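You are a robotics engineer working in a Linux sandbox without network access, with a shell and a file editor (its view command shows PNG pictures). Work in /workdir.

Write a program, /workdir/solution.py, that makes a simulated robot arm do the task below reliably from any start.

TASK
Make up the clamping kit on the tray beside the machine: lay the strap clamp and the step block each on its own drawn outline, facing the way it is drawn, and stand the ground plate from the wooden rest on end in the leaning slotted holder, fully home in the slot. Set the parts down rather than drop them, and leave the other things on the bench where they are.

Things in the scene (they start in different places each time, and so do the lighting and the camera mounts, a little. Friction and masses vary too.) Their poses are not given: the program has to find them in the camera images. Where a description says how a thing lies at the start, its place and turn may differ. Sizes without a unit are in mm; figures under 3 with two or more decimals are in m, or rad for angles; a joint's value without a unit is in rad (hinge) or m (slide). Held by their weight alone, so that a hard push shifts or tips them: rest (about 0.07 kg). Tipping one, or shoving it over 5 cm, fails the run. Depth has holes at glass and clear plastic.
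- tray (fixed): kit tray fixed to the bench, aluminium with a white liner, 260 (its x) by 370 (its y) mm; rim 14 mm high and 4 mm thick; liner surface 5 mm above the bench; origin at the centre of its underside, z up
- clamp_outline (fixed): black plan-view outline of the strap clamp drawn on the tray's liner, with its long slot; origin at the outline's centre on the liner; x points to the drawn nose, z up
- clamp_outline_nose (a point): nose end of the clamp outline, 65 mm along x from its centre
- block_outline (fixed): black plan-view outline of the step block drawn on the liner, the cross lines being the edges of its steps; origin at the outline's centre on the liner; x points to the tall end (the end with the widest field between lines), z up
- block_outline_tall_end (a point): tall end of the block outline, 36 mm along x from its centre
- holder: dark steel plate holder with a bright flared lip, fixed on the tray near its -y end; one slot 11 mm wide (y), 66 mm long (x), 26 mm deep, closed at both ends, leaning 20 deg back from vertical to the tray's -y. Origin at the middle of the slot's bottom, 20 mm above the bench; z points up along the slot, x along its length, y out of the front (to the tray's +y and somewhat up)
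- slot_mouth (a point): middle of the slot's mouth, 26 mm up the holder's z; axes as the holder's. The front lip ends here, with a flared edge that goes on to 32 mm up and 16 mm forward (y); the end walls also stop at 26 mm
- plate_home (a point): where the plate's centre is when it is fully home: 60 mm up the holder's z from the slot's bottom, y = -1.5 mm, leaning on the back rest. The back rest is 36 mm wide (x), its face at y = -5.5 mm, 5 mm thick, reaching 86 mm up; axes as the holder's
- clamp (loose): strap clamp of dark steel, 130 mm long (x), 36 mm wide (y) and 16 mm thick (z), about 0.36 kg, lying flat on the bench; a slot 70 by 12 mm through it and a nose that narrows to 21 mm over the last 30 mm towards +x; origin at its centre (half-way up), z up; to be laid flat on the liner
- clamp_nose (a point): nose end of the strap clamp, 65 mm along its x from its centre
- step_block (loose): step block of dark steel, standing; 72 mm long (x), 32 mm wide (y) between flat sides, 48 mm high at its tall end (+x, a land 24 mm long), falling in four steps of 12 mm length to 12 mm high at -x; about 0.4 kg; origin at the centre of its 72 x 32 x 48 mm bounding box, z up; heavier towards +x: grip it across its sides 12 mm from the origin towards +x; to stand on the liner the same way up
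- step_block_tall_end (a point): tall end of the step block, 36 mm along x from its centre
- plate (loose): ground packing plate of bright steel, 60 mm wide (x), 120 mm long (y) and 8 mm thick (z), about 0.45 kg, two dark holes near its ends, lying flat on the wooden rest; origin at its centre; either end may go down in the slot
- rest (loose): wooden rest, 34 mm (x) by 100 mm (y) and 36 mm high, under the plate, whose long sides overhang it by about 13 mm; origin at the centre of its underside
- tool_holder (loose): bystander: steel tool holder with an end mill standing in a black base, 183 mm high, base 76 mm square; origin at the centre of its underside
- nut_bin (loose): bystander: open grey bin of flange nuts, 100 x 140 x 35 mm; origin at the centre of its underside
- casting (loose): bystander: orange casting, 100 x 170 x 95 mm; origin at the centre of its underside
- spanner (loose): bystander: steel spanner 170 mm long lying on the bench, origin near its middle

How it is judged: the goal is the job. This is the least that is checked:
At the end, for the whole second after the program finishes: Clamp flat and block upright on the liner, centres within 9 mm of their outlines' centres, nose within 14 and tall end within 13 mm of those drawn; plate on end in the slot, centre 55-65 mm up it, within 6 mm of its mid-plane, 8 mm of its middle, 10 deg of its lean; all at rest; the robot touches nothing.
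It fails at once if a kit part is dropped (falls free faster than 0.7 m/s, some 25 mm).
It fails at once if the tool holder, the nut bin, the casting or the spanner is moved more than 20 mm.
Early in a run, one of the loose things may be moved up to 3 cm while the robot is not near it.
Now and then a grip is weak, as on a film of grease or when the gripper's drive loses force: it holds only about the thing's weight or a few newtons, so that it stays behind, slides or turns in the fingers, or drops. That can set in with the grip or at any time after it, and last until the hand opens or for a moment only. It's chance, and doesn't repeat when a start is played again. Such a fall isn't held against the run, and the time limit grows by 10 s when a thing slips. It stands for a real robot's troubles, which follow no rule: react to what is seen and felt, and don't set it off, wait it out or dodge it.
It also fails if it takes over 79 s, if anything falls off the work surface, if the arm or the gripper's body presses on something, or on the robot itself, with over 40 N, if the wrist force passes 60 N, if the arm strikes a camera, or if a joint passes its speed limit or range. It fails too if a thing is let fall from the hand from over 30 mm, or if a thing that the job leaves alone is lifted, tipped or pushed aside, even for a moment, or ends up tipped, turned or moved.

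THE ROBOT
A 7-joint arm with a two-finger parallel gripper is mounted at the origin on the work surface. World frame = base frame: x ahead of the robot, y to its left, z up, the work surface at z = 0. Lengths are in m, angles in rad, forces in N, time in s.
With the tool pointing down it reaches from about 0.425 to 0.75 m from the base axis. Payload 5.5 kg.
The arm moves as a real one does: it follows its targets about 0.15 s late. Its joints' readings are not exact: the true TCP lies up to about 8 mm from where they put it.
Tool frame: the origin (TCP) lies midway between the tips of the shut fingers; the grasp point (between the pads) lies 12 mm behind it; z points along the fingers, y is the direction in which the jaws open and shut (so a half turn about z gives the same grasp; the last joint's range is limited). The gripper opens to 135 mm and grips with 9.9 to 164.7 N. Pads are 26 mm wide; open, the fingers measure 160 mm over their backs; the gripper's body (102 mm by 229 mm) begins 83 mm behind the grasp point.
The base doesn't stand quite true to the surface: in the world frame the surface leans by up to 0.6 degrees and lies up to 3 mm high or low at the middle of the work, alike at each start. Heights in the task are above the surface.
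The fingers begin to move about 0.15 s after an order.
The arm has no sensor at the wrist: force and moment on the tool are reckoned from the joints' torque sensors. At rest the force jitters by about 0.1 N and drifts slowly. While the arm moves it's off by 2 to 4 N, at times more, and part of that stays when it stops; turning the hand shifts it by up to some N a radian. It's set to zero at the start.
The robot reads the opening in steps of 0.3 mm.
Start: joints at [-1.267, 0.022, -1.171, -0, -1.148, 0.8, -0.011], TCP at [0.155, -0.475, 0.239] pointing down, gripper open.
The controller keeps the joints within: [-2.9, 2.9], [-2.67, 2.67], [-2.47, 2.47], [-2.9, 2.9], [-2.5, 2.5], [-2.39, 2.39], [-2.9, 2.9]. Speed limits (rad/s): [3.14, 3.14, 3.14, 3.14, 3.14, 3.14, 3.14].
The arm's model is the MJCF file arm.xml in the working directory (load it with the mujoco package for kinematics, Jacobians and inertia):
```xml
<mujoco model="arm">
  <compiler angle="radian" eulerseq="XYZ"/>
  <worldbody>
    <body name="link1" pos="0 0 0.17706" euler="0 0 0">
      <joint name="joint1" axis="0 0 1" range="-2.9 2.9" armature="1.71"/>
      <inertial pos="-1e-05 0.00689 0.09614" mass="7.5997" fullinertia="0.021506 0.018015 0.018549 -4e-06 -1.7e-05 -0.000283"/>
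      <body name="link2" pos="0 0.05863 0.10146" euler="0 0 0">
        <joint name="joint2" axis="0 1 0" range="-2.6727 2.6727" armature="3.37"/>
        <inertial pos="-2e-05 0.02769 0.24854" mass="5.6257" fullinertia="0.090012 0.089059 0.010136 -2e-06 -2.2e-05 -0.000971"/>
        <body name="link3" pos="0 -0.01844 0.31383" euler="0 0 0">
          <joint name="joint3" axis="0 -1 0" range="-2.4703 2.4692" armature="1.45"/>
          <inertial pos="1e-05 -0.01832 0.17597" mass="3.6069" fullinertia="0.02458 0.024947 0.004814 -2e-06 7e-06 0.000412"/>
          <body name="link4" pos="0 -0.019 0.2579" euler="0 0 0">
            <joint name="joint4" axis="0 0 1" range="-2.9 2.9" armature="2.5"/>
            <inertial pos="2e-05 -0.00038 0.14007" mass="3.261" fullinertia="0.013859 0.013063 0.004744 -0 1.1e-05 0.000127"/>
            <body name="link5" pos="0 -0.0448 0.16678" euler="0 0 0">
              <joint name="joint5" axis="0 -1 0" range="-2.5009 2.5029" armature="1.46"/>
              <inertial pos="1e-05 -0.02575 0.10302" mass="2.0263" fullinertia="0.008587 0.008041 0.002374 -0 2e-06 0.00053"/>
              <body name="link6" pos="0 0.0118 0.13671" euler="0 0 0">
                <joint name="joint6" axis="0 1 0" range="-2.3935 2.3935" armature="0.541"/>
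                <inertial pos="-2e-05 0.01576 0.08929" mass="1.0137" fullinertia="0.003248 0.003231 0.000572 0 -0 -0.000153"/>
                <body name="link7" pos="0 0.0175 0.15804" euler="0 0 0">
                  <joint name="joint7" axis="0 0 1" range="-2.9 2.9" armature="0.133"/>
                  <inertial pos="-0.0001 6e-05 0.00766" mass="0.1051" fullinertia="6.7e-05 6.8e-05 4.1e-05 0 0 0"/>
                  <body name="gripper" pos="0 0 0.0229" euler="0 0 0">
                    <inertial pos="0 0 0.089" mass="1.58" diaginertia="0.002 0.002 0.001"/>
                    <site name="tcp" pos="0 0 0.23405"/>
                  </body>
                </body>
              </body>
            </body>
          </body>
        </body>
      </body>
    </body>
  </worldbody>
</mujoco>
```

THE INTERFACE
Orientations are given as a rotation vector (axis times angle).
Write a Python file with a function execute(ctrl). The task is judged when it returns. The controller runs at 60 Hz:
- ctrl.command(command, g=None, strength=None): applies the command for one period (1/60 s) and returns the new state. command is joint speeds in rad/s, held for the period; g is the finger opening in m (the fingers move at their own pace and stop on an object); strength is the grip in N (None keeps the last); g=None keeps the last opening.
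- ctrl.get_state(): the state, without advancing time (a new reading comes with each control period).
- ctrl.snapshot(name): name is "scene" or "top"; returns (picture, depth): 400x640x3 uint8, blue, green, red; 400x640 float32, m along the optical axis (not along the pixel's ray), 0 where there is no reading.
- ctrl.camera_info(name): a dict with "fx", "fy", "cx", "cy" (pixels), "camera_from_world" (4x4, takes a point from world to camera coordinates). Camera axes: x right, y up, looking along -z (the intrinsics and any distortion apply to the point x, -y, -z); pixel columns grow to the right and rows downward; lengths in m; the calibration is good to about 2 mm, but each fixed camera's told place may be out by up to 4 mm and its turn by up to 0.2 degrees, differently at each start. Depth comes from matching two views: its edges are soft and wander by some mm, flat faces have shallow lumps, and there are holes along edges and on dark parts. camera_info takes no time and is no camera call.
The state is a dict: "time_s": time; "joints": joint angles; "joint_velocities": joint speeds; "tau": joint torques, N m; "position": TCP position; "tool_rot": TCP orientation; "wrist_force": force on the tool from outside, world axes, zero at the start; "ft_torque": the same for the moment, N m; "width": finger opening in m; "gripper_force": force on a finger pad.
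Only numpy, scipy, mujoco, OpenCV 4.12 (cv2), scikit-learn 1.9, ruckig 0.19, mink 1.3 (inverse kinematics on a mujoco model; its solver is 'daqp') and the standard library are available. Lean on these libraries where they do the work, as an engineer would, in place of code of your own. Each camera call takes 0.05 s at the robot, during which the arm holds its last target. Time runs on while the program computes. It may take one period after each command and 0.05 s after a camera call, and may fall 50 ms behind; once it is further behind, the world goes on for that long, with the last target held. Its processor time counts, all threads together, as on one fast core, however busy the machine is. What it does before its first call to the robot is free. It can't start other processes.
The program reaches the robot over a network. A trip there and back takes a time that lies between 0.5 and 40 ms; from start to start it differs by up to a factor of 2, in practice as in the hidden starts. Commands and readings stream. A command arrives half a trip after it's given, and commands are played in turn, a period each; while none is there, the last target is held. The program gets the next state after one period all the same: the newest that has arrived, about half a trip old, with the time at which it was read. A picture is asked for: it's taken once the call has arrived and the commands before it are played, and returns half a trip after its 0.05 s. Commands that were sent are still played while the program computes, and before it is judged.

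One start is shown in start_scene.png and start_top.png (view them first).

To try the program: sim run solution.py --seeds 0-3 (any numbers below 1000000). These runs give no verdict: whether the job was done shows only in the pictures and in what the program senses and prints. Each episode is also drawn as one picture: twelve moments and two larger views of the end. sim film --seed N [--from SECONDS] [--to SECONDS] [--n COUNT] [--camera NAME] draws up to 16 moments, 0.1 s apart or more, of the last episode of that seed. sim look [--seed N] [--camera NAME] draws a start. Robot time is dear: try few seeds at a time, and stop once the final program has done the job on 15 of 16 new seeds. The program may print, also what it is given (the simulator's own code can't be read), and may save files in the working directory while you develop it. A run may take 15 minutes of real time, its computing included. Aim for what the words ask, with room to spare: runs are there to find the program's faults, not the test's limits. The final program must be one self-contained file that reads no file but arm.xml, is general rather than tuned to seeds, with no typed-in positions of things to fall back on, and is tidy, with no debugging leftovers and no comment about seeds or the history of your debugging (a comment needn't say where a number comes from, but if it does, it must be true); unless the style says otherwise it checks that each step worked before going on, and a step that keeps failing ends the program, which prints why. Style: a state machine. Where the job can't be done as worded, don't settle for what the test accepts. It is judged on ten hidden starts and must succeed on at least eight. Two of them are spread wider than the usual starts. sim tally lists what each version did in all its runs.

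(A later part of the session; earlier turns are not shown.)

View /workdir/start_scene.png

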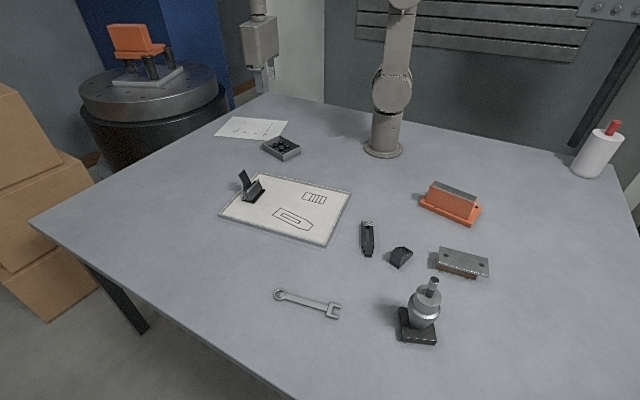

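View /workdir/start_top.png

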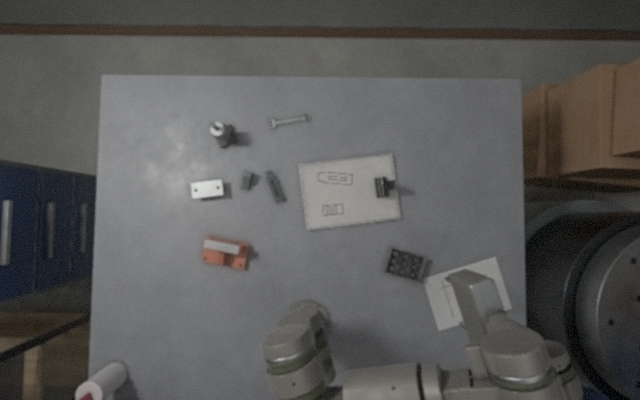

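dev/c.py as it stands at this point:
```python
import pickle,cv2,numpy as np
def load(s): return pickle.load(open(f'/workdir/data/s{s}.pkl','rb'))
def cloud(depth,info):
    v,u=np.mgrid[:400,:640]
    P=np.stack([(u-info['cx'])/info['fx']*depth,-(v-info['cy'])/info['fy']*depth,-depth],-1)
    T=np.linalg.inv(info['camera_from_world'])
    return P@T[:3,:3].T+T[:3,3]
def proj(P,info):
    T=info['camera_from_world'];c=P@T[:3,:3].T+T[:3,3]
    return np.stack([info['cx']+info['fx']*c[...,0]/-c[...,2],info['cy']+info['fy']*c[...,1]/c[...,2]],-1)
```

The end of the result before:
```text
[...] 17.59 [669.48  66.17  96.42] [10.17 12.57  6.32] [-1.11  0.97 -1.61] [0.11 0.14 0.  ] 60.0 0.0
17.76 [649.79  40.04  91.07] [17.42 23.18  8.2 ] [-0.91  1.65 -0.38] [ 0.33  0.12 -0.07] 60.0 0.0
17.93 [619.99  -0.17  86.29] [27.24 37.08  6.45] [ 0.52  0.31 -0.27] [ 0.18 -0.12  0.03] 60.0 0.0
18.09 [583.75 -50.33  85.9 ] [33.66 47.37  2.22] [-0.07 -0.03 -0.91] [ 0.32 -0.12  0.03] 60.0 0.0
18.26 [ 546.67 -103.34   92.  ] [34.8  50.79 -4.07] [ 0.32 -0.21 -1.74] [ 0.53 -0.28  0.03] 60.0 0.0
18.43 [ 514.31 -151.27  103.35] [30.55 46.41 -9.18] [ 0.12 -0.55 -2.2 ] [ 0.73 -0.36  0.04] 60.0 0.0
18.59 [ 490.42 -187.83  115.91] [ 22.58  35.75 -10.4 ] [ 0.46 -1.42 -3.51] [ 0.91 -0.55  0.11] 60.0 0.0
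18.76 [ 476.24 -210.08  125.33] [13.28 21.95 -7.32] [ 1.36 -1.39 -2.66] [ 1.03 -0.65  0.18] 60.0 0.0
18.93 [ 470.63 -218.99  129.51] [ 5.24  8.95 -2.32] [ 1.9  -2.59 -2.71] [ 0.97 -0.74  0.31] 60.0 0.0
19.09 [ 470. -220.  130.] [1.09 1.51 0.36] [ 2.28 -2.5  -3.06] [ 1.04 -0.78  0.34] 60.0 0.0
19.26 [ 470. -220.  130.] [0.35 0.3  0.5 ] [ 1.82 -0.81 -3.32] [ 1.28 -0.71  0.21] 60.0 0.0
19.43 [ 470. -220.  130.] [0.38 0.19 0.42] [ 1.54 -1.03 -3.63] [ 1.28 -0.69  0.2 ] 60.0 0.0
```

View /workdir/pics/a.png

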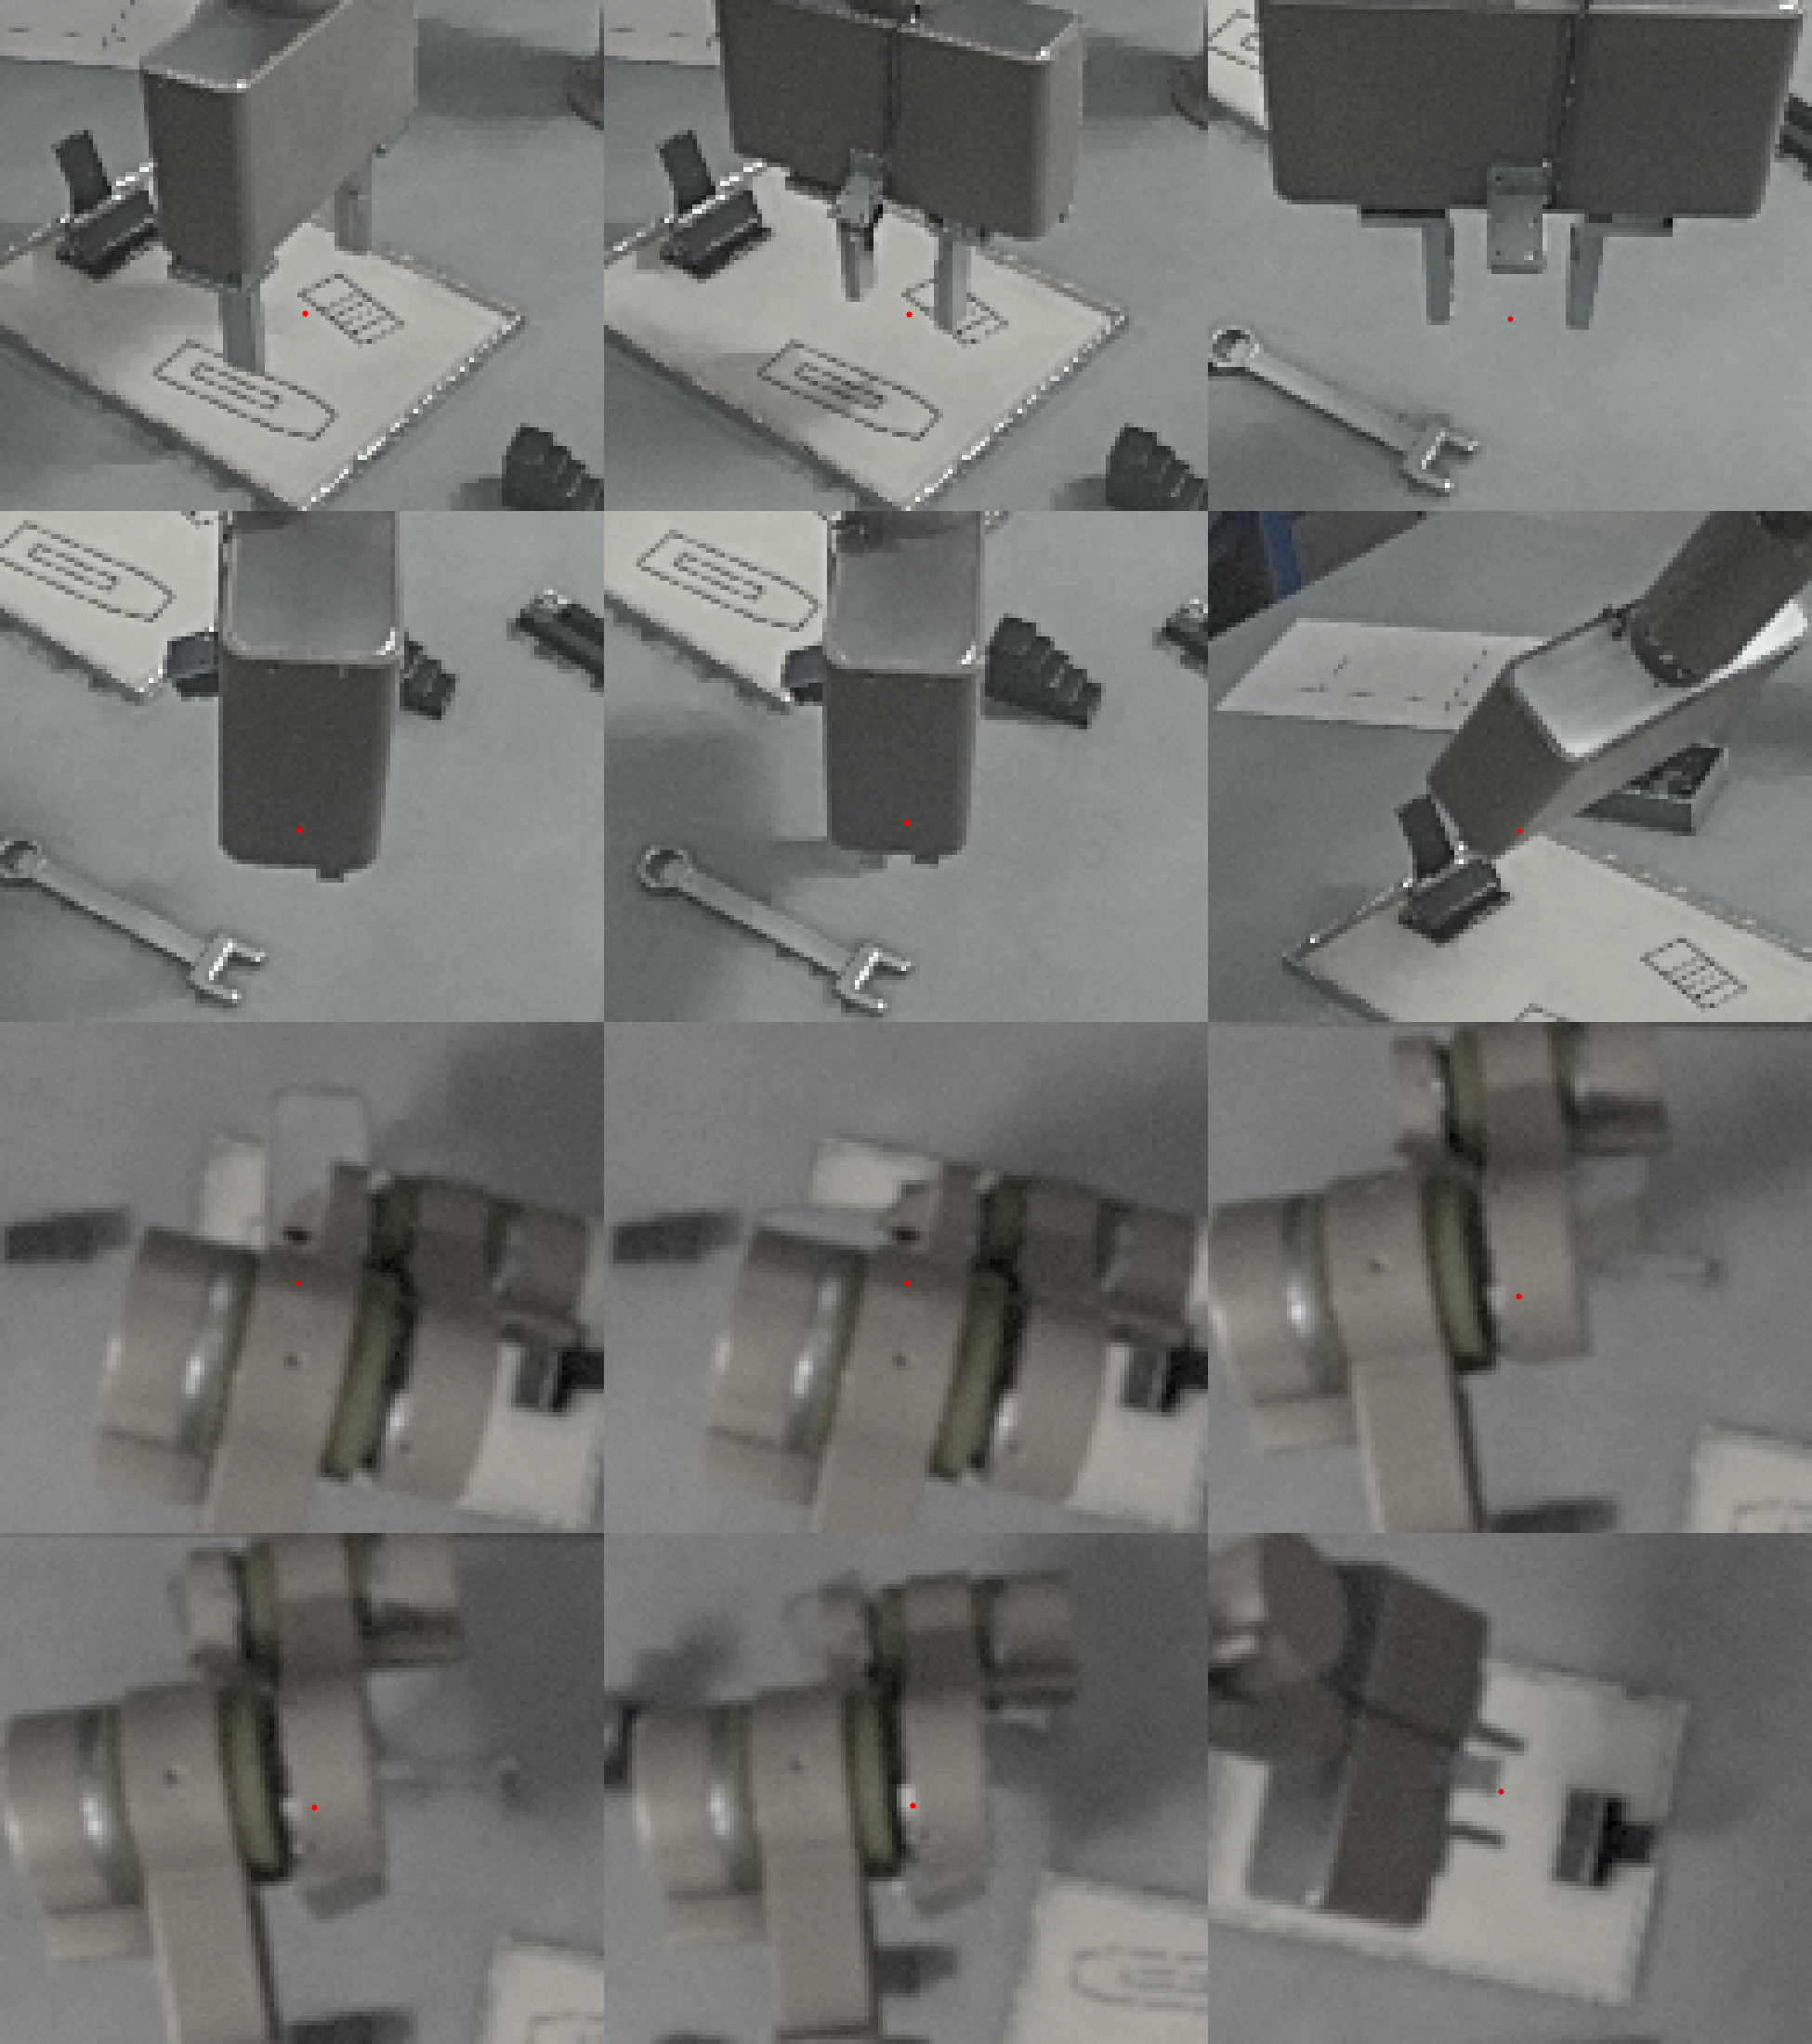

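```bash
cd /workdir; cat > dev/v3.py <<'E'
import sys;sys.path.insert(0,'dev')
from c import *
from scipy.spatial.transform import Rotation as Rot
info,log=pickle.load(open('data/e1.pkl','rb'))
np.set_printoptions(precision=2,suppress=True,linewidth=200)
for q,s in log:
    if (13.5<s['time_s']<14.6 or 15.3<s['time_s']<15.8 or 1.8<s['time_s']<2.4) and round(s['time_s']*60)%3==0:print('%.2f'%s['time_s'],(q-log[0][0])[[1,2,4,5]]*1e3,(s['joints']-q)*1e3,s['wrist_force'])
rows=[]
for i in (1,2,3,4,6):
    x=pickle.load(open(f'data/e1_{i}.pkl','rb'));p=x['state']['position'];R=Rot.from_rotvec(x['state']['tool_rot']).as_matrix()
    ims=[np.full((400,600,3),255,np.uint8) for _ in range(3)]
    for im in ims:
        for k in range(0,600,20):cv2.line(im,(k,0),(k,400),(200,200,200) if k%100 else (120,120,120));cv2.line(im,(0,k),(600,k),(200,200,200) if k%100 else (120,120,120))
    for n,col in(('scene',(255,0,0)),('top',(0,0,255))):
        D=np.array([b for a,b in x[n]]);c=(D>0).sum(0);m=D.sum(0)/np.maximum(c,1)
        P=cloud(m,info[n])[c==3];P=P[P[:,2]>.02];L=(P-p)@R*1000;L=L[(abs(L[:,0])<100)&(abs(L[:,1])<150)&(L[:,2]>-290)&(L[:,2]<10)]
        B=L[(L[:,2]>-215)&(L[:,2]<-100)]
        for im,uv in zip(ims,(np.c_[300+2*B[:,1],200+2*B[:,0]],np.c_[600+2*L[:,2],200+2*L[:,0]],np.c_[600+2*L[:,2],200+2*abs(L[:,1])-100])):
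            uv=uv.astype(int);k=(uv[:,0]>=0)&(uv[:,0]<600)&(uv[:,1]>=0)&(uv[:,1]<400);im[uv[k,1],uv[k,0]]=col
    rows.append(np.hstack(ims))
cv2.imwrite('pics/a.png',np.vstack(rows))
E
python3 dev/v3.py
```

View /workdir/pics/a.png

```text
1.85 [ -16.37 -114.71  113.61   14.03] [-37.85   2.33  11.98   0.12  -6.54  -6.17 -49.63] [ 1.74  1.18 -0.71]
1.90 [ -16.39 -114.8   113.7    14.04] [-23.46   2.07  10.42   0.13  -5.    -5.95 -30.96] [ 1.78  0.88 -0.89]
1.95 [ -16.39 -114.81  113.7    14.04] [-13.42   1.82   9.12   0.12  -3.81  -5.63 -17.79] [ 2.07  2.07 -0.96]
2.00 [ -16.39 -114.81  113.7    14.04] [-7.48  1.46  7.61  0.08 -2.75 -4.62 -9.81] [ 1.38  1.46 -1.6 ]
2.05 [ -16.39 -114.81  113.7    14.04] [-4.3   1.1   6.14  0.09 -1.97 -3.57 -5.43] [ 1.45  0.87 -1.52]
2.10 [ -16.39 -114.81  113.7    14.04] [-2.7   0.83  4.86  0.1  -1.43 -2.73 -3.01] [ 0.47  0.3  -1.91]
2.15 [ -16.39 -114.81  113.7    14.04] [-1.87  0.48  3.82  0.08 -1.03 -2.13 -1.69] [ 0.62  0.62 -2.25]
2.20 [ -16.39 -114.81  113.7    14.04] [-1.46  0.28  3.01  0.08 -0.74 -1.66 -0.97] [ 0.75  0.71 -1.9 ]
2.25 [ -16.39 -114.81  113.7    14.04] [-1.16  0.07  2.38  0.07 -0.51 -1.32 -0.61] [ 0.2  0.5 -1.7]
2.30 [ -16.39 -114.81  113.7    14.04] [-0.97 -0.06  1.91  0.08 -0.34 -1.03 -0.39] [-0.12  0.84 -1.59]
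2.35 [ -16.39 -114.81  113.7    14.04] [-0.8  -0.19  1.55  0.07 -0.2  -0.82 -0.26] [ 0.36  0.3  -1.86]
13.59 [526.74 104.52 406.62 -16.86] [-0.21 -0.64  0.97  0.07  0.09  0.35 -0.03] [-0.4   0.24 -0.08]
13.61 [526.9  104.22 406.73 -17.21] [-0.19 -0.79  1.24  0.08 -0.01  0.7  -0.02] [-0.38  0.27 -0.04]
13.64 [527.22 103.64 406.93 -17.9 ] [-0.18 -1.1   1.85  0.04 -0.18  1.4  -0.02] [-0.42  0.13 -0.14]
13.66 [527.38 103.36 407.03 -18.25] [-0.19 -1.24  2.11  0.07 -0.29  1.74 -0.01] [-0.42  0.18 -0.02]
13.69 [527.7  102.78 407.22 -18.95] [-0.19 -1.51  2.68  0.08 -0.44  2.3  -0.01] [-0.35  0.33  0.14]
13.71 [527.86 102.5  407.32 -19.3 ] [-0.2  -1.61  2.99  0.07 -0.5   2.53 -0.02] [-0.34  0.12 -0.13]
13.74 [528.19 101.93 407.52 -20.  ] [-0.2  -1.79  3.56  0.08 -0.59  2.88 -0.03] [ 0.07  0.18 -0.12]
13.76 [528.35 101.64 407.62 -20.35] [-0.18 -1.81  3.85  0.08 -0.63  2.97 -0.02] [ 0.04  0.36 -0.5 ]
13.79 [528.67 101.07 407.81 -21.04] [-0.19 -1.92  4.41  0.08 -0.66  3.1  -0.01] [-0.13  0.54 -0.18]
13.81 [528.84 100.79 407.91 -21.39] [-0.2  -1.95  4.7   0.08 -0.64  3.17 -0.02] [-0.21  0.49  0.06]
13.84 [529.17 100.22 408.11 -22.09] [-0.21 -1.97  5.27  0.07 -0.66  3.21 -0.01] [-0.45  0.38 -0.06]
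13.86 [529.33  99.94 408.21 -22.44] [-0.21 -1.98  5.54  0.06 -0.65  3.24 -0.02] [-0.51  0.61  0.42]
13.89 [529.66  99.37 408.41 -23.13] [-0.19 -2.01  6.11  0.06 -0.68  3.28 -0.  ] [-0.76  1.51  0.4 ]
13.91 [529.82  99.09 408.51 -23.48] [-0.19 -2.01  6.37  0.08 -0.68  3.3  -0.01] [-1.02  1.11  0.43]
13.94 [530.16  98.53 408.71 -24.17] [-0.2  -2.03  6.94  0.07 -0.69  3.32 -0.02] [-1.9   0.91 -0.13]
13.96 [530.32  98.25 408.81 -24.52] [-0.19 -2.01  7.22  0.07 -0.69  3.32 -0.02] [-2.09  1.08  0.35]
13.99 [530.65  97.69 409.01 -25.21] [-0.2  -2.02  7.78  0.05 -0.68  3.34 -0.01] [-1.83  1.35  0.39]
14.01 [530.82  97.41 409.12 -25.55] [-0.18 -2.02  8.07  0.09 -0.71  3.32 -0.03] [-1.34  1.24  0.05]
14.04 [531.16  96.85 409.32 -26.24] [-0.19 -2.05  8.64  0.08 -0.73  3.32 -0.02] [-1.51  1.36  0.03]
14.06 [531.32  96.57 409.42 -26.59] [-0.19 -2.06  8.86  0.07 -0.67  3.3  -0.01] [-1.53  1.71  0.53]
14.09 [531.66  96.02 409.62 -27.28] [-0.18 -2.16  8.8   0.09 -0.6   3.21 -0.02] [-1.36  1.19  0.32]
14.11 [531.83  95.74 409.73 -27.62] [-0.21 -2.18  8.61  0.07 -0.56  3.22  0.  ] [-1.54  1.2   0.37]
14.14 [532.17  95.18 409.93 -28.31] [-0.19 -2.16  8.03  0.08 -0.6   3.24 -0.01] [-1.31  1.47 -0.21]
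14.16 [532.34  94.91 410.03 -28.65] [-0.21 -2.14  7.73  0.09 -0.66  3.25 -0.04] [-1.32  1.03 -0.05]
14.19 [532.68  94.35 410.24 -29.34] [-0.19 -2.1   7.07  0.08 -0.73  3.33 -0.02] [-1.11  0.28  0.24]
14.21 [532.85  94.08 410.34 -29.68] [-0.18 -2.11  6.76  0.06 -0.76  3.31 -0.03] [-1.39  0.74 -0.31]
14.24 [533.19  93.53 410.55 -30.37] [-0.19 -2.06  6.18  0.05 -0.8   3.37 -0.01] [-1.81  0.5   0.18]
14.26 [533.36  93.25 410.65 -30.71] [-0.18 -2.04  5.93  0.09 -0.79  3.37 -0.03] [-1.75  0.97  0.07]
14.29 [533.7   92.7  410.86 -31.39] [-0.2  -2.06  5.44  0.08 -0.81  3.36 -0.03] [-1.55  0.64 -0.36]
14.31 [533.88  92.43 410.97 -31.74] [-0.2  -2.02  5.24  0.09 -0.8   3.33 -0.02] [-1.68  0.67 -0.22]
14.34 [534.22  91.88 411.18 -32.42] [-0.21 -2.04  4.86  0.09 -0.77  3.34 -0.02] [-1.45  0.12 -0.5 ]
14.36 [534.39  91.61 411.28 -32.76] [-0.18 -2.07  4.69  0.08 -0.79  3.32 -0.03] [-1.17  0.47 -0.37]
14.39 [534.74  91.07 411.49 -33.44] [-0.19 -2.05  4.4   0.07 -0.75  3.32 -0.01] [-1.27 -0.1  -0.24]
14.41 [534.92  90.79 411.6  -33.78] [-0.19 -2.06  4.29  0.05 -0.77  3.29 -0.01] [-0.78 -0.25 -0.02]
14.44 [535.26  90.25 411.81 -34.46] [-0.19 -2.09  4.08  0.08 -0.77  3.3  -0.03] [-0.87 -0.33 -0.4 ]
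14.46 [535.44  89.98 411.91 -34.8 ] [-0.17 -2.08  3.98  0.04 -0.76  3.29 -0.03] [-0.95 -1.19 -0.37]
14.49 [535.79  89.44 412.13 -35.48] [ 0.06 -2.1   3.8   0.07 -0.77  3.3  -0.02] [-0.81 -0.19 -0.09]
14.51 [535.96  89.17 412.23 -35.82] [ 0.19 -2.12  3.76  0.08 -0.76  3.27 -0.02] [-1.09 -0.21  0.21]
14.54 [536.32  88.63 412.44 -36.5 ] [ 0.39 -2.14  3.64  0.08 -0.75  3.29 -0.03] [-1.67 -0.18 -0.32]
14.56 [536.49  88.36 412.55 -36.83] [ 0.45 -2.16  3.58  0.1  -0.77  3.26 -0.03] [-1.74 -0.39 -0.54]
14.59 [536.85  87.83 412.77 -37.51] [ 0.54 -2.14  3.47  0.09 -0.77  3.28 -0.01] [-1.44 -0.38 -0.89]
15.31 [544.74  76.62 417.53 -51.84] [ 0.58 -2.25  2.98  0.07 -0.85  3.18 -0.02] [-0.9  -0.74  0.06]
15.34 [545.12  76.11 417.76 -52.5 ] [ 0.57 -2.26  2.97  0.08 -0.83  3.18 -0.01] [-1.19 -0.25 -0.34]
15.36 [545.31  75.86 417.87 -52.83] [ 0.56 -2.26  3.   -0.05 -0.84  3.17 -0.05] [-1.26 -0.05 -0.38]
15.39 [545.69  75.36 418.1  -53.48] [ 0.55 -2.28  2.94 -0.52 -0.84  3.17 -0.01] [-1.42 -0.5  -0.57]
15.41 [545.88  75.11 418.22 -53.81] [ 0.57 -2.26  2.97 -0.78 -0.84  3.18 -0.04] [-1.71 -0.39 -0.84]
15.44 [546.27  74.6  418.45 -54.47] [ 0.54 -2.29  2.95 -1.12 -0.85  3.19 -0.02] [-1.55 -0.54 -0.85]
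15.46 [546.46  74.35 418.57 -54.79] [ 0.55 -2.3   2.96 -1.16 -0.85  3.21 -0.02] [-2.51  0.31  9.14]
15.49 [546.46  74.35 418.57 -54.79] [ 0.58 -2.27  2.97 -1.17 -0.79  3.22 -0.01] [-5.76  0.06 16.38]
15.51 [546.46  74.35 418.57 -54.79] [ 0.57 -2.3   2.99 -1.18 -0.79  3.21 -0.02] [-5.98  0.02 10.  ]
15.54 [546.46  74.35 418.57 -54.79] [ 0.56 -2.31  2.93 -1.18 -0.79  3.22 -0.02] [-5.98 -0.09 11.52]
15.56 [546.46  74.35 418.57 -54.79] [ 0.58 -2.27  2.96 -1.18 -0.8   3.22 -0.02] [-5.95 -0.28 13.4 ]
15.59 [546.46  74.35 418.57 -54.79] [ 0.57 -2.29  2.99 -1.15 -0.8   3.22 -0.01] [-5.88 -0.25 12.49]
15.61 [546.46  74.35 418.57 -54.79] [ 0.56 -2.3   2.96 -1.18 -0.8   3.22 -0.01] [-5.82 -0.14 13.45]
15.64 [546.46  74.35 418.57 -54.79] [ 0.58 -2.33  2.84 -1.2  -0.66  3.27 -0.02] [-6.17 -0.12 18.65]
15.66 [546.46  74.35 418.57 -54.79] [ 0.56 -2.34  2.82 -1.18 -0.6   3.3   0.01] [-7.7  -0.21 20.33]
15.69 [546.46  74.35 418.57 -54.79] [ 0.56 -2.35  2.79 -1.18 -0.56  3.31 -0.01] [-7.95 -0.2  21.29]
15.71 [546.46  74.35 418.57 -54.79] [ 0.55 -2.34  2.78 -1.17 -0.54  3.28 -0.01] [-7.88 -0.15 21.32]
15.74 [546.46  74.35 418.57 -54.79] [ 0.58 -2.35  2.78 -1.18 -0.56  3.31 -0.03] [-7.89 -0.2  21.39]
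15.76 [546.46  74.35 418.57 -54.79] [ 0.57 -2.33  2.78 -1.2  -0.57  3.3   0.  ] [-7.83 -0.16 21.43]
15.79 [546.46  74.35 418.57 -54.79] [ 0.57 -2.37  2.76 -1.2  -0.53  3.28 -0.02] [-7.84 -0.14 21.39]
```

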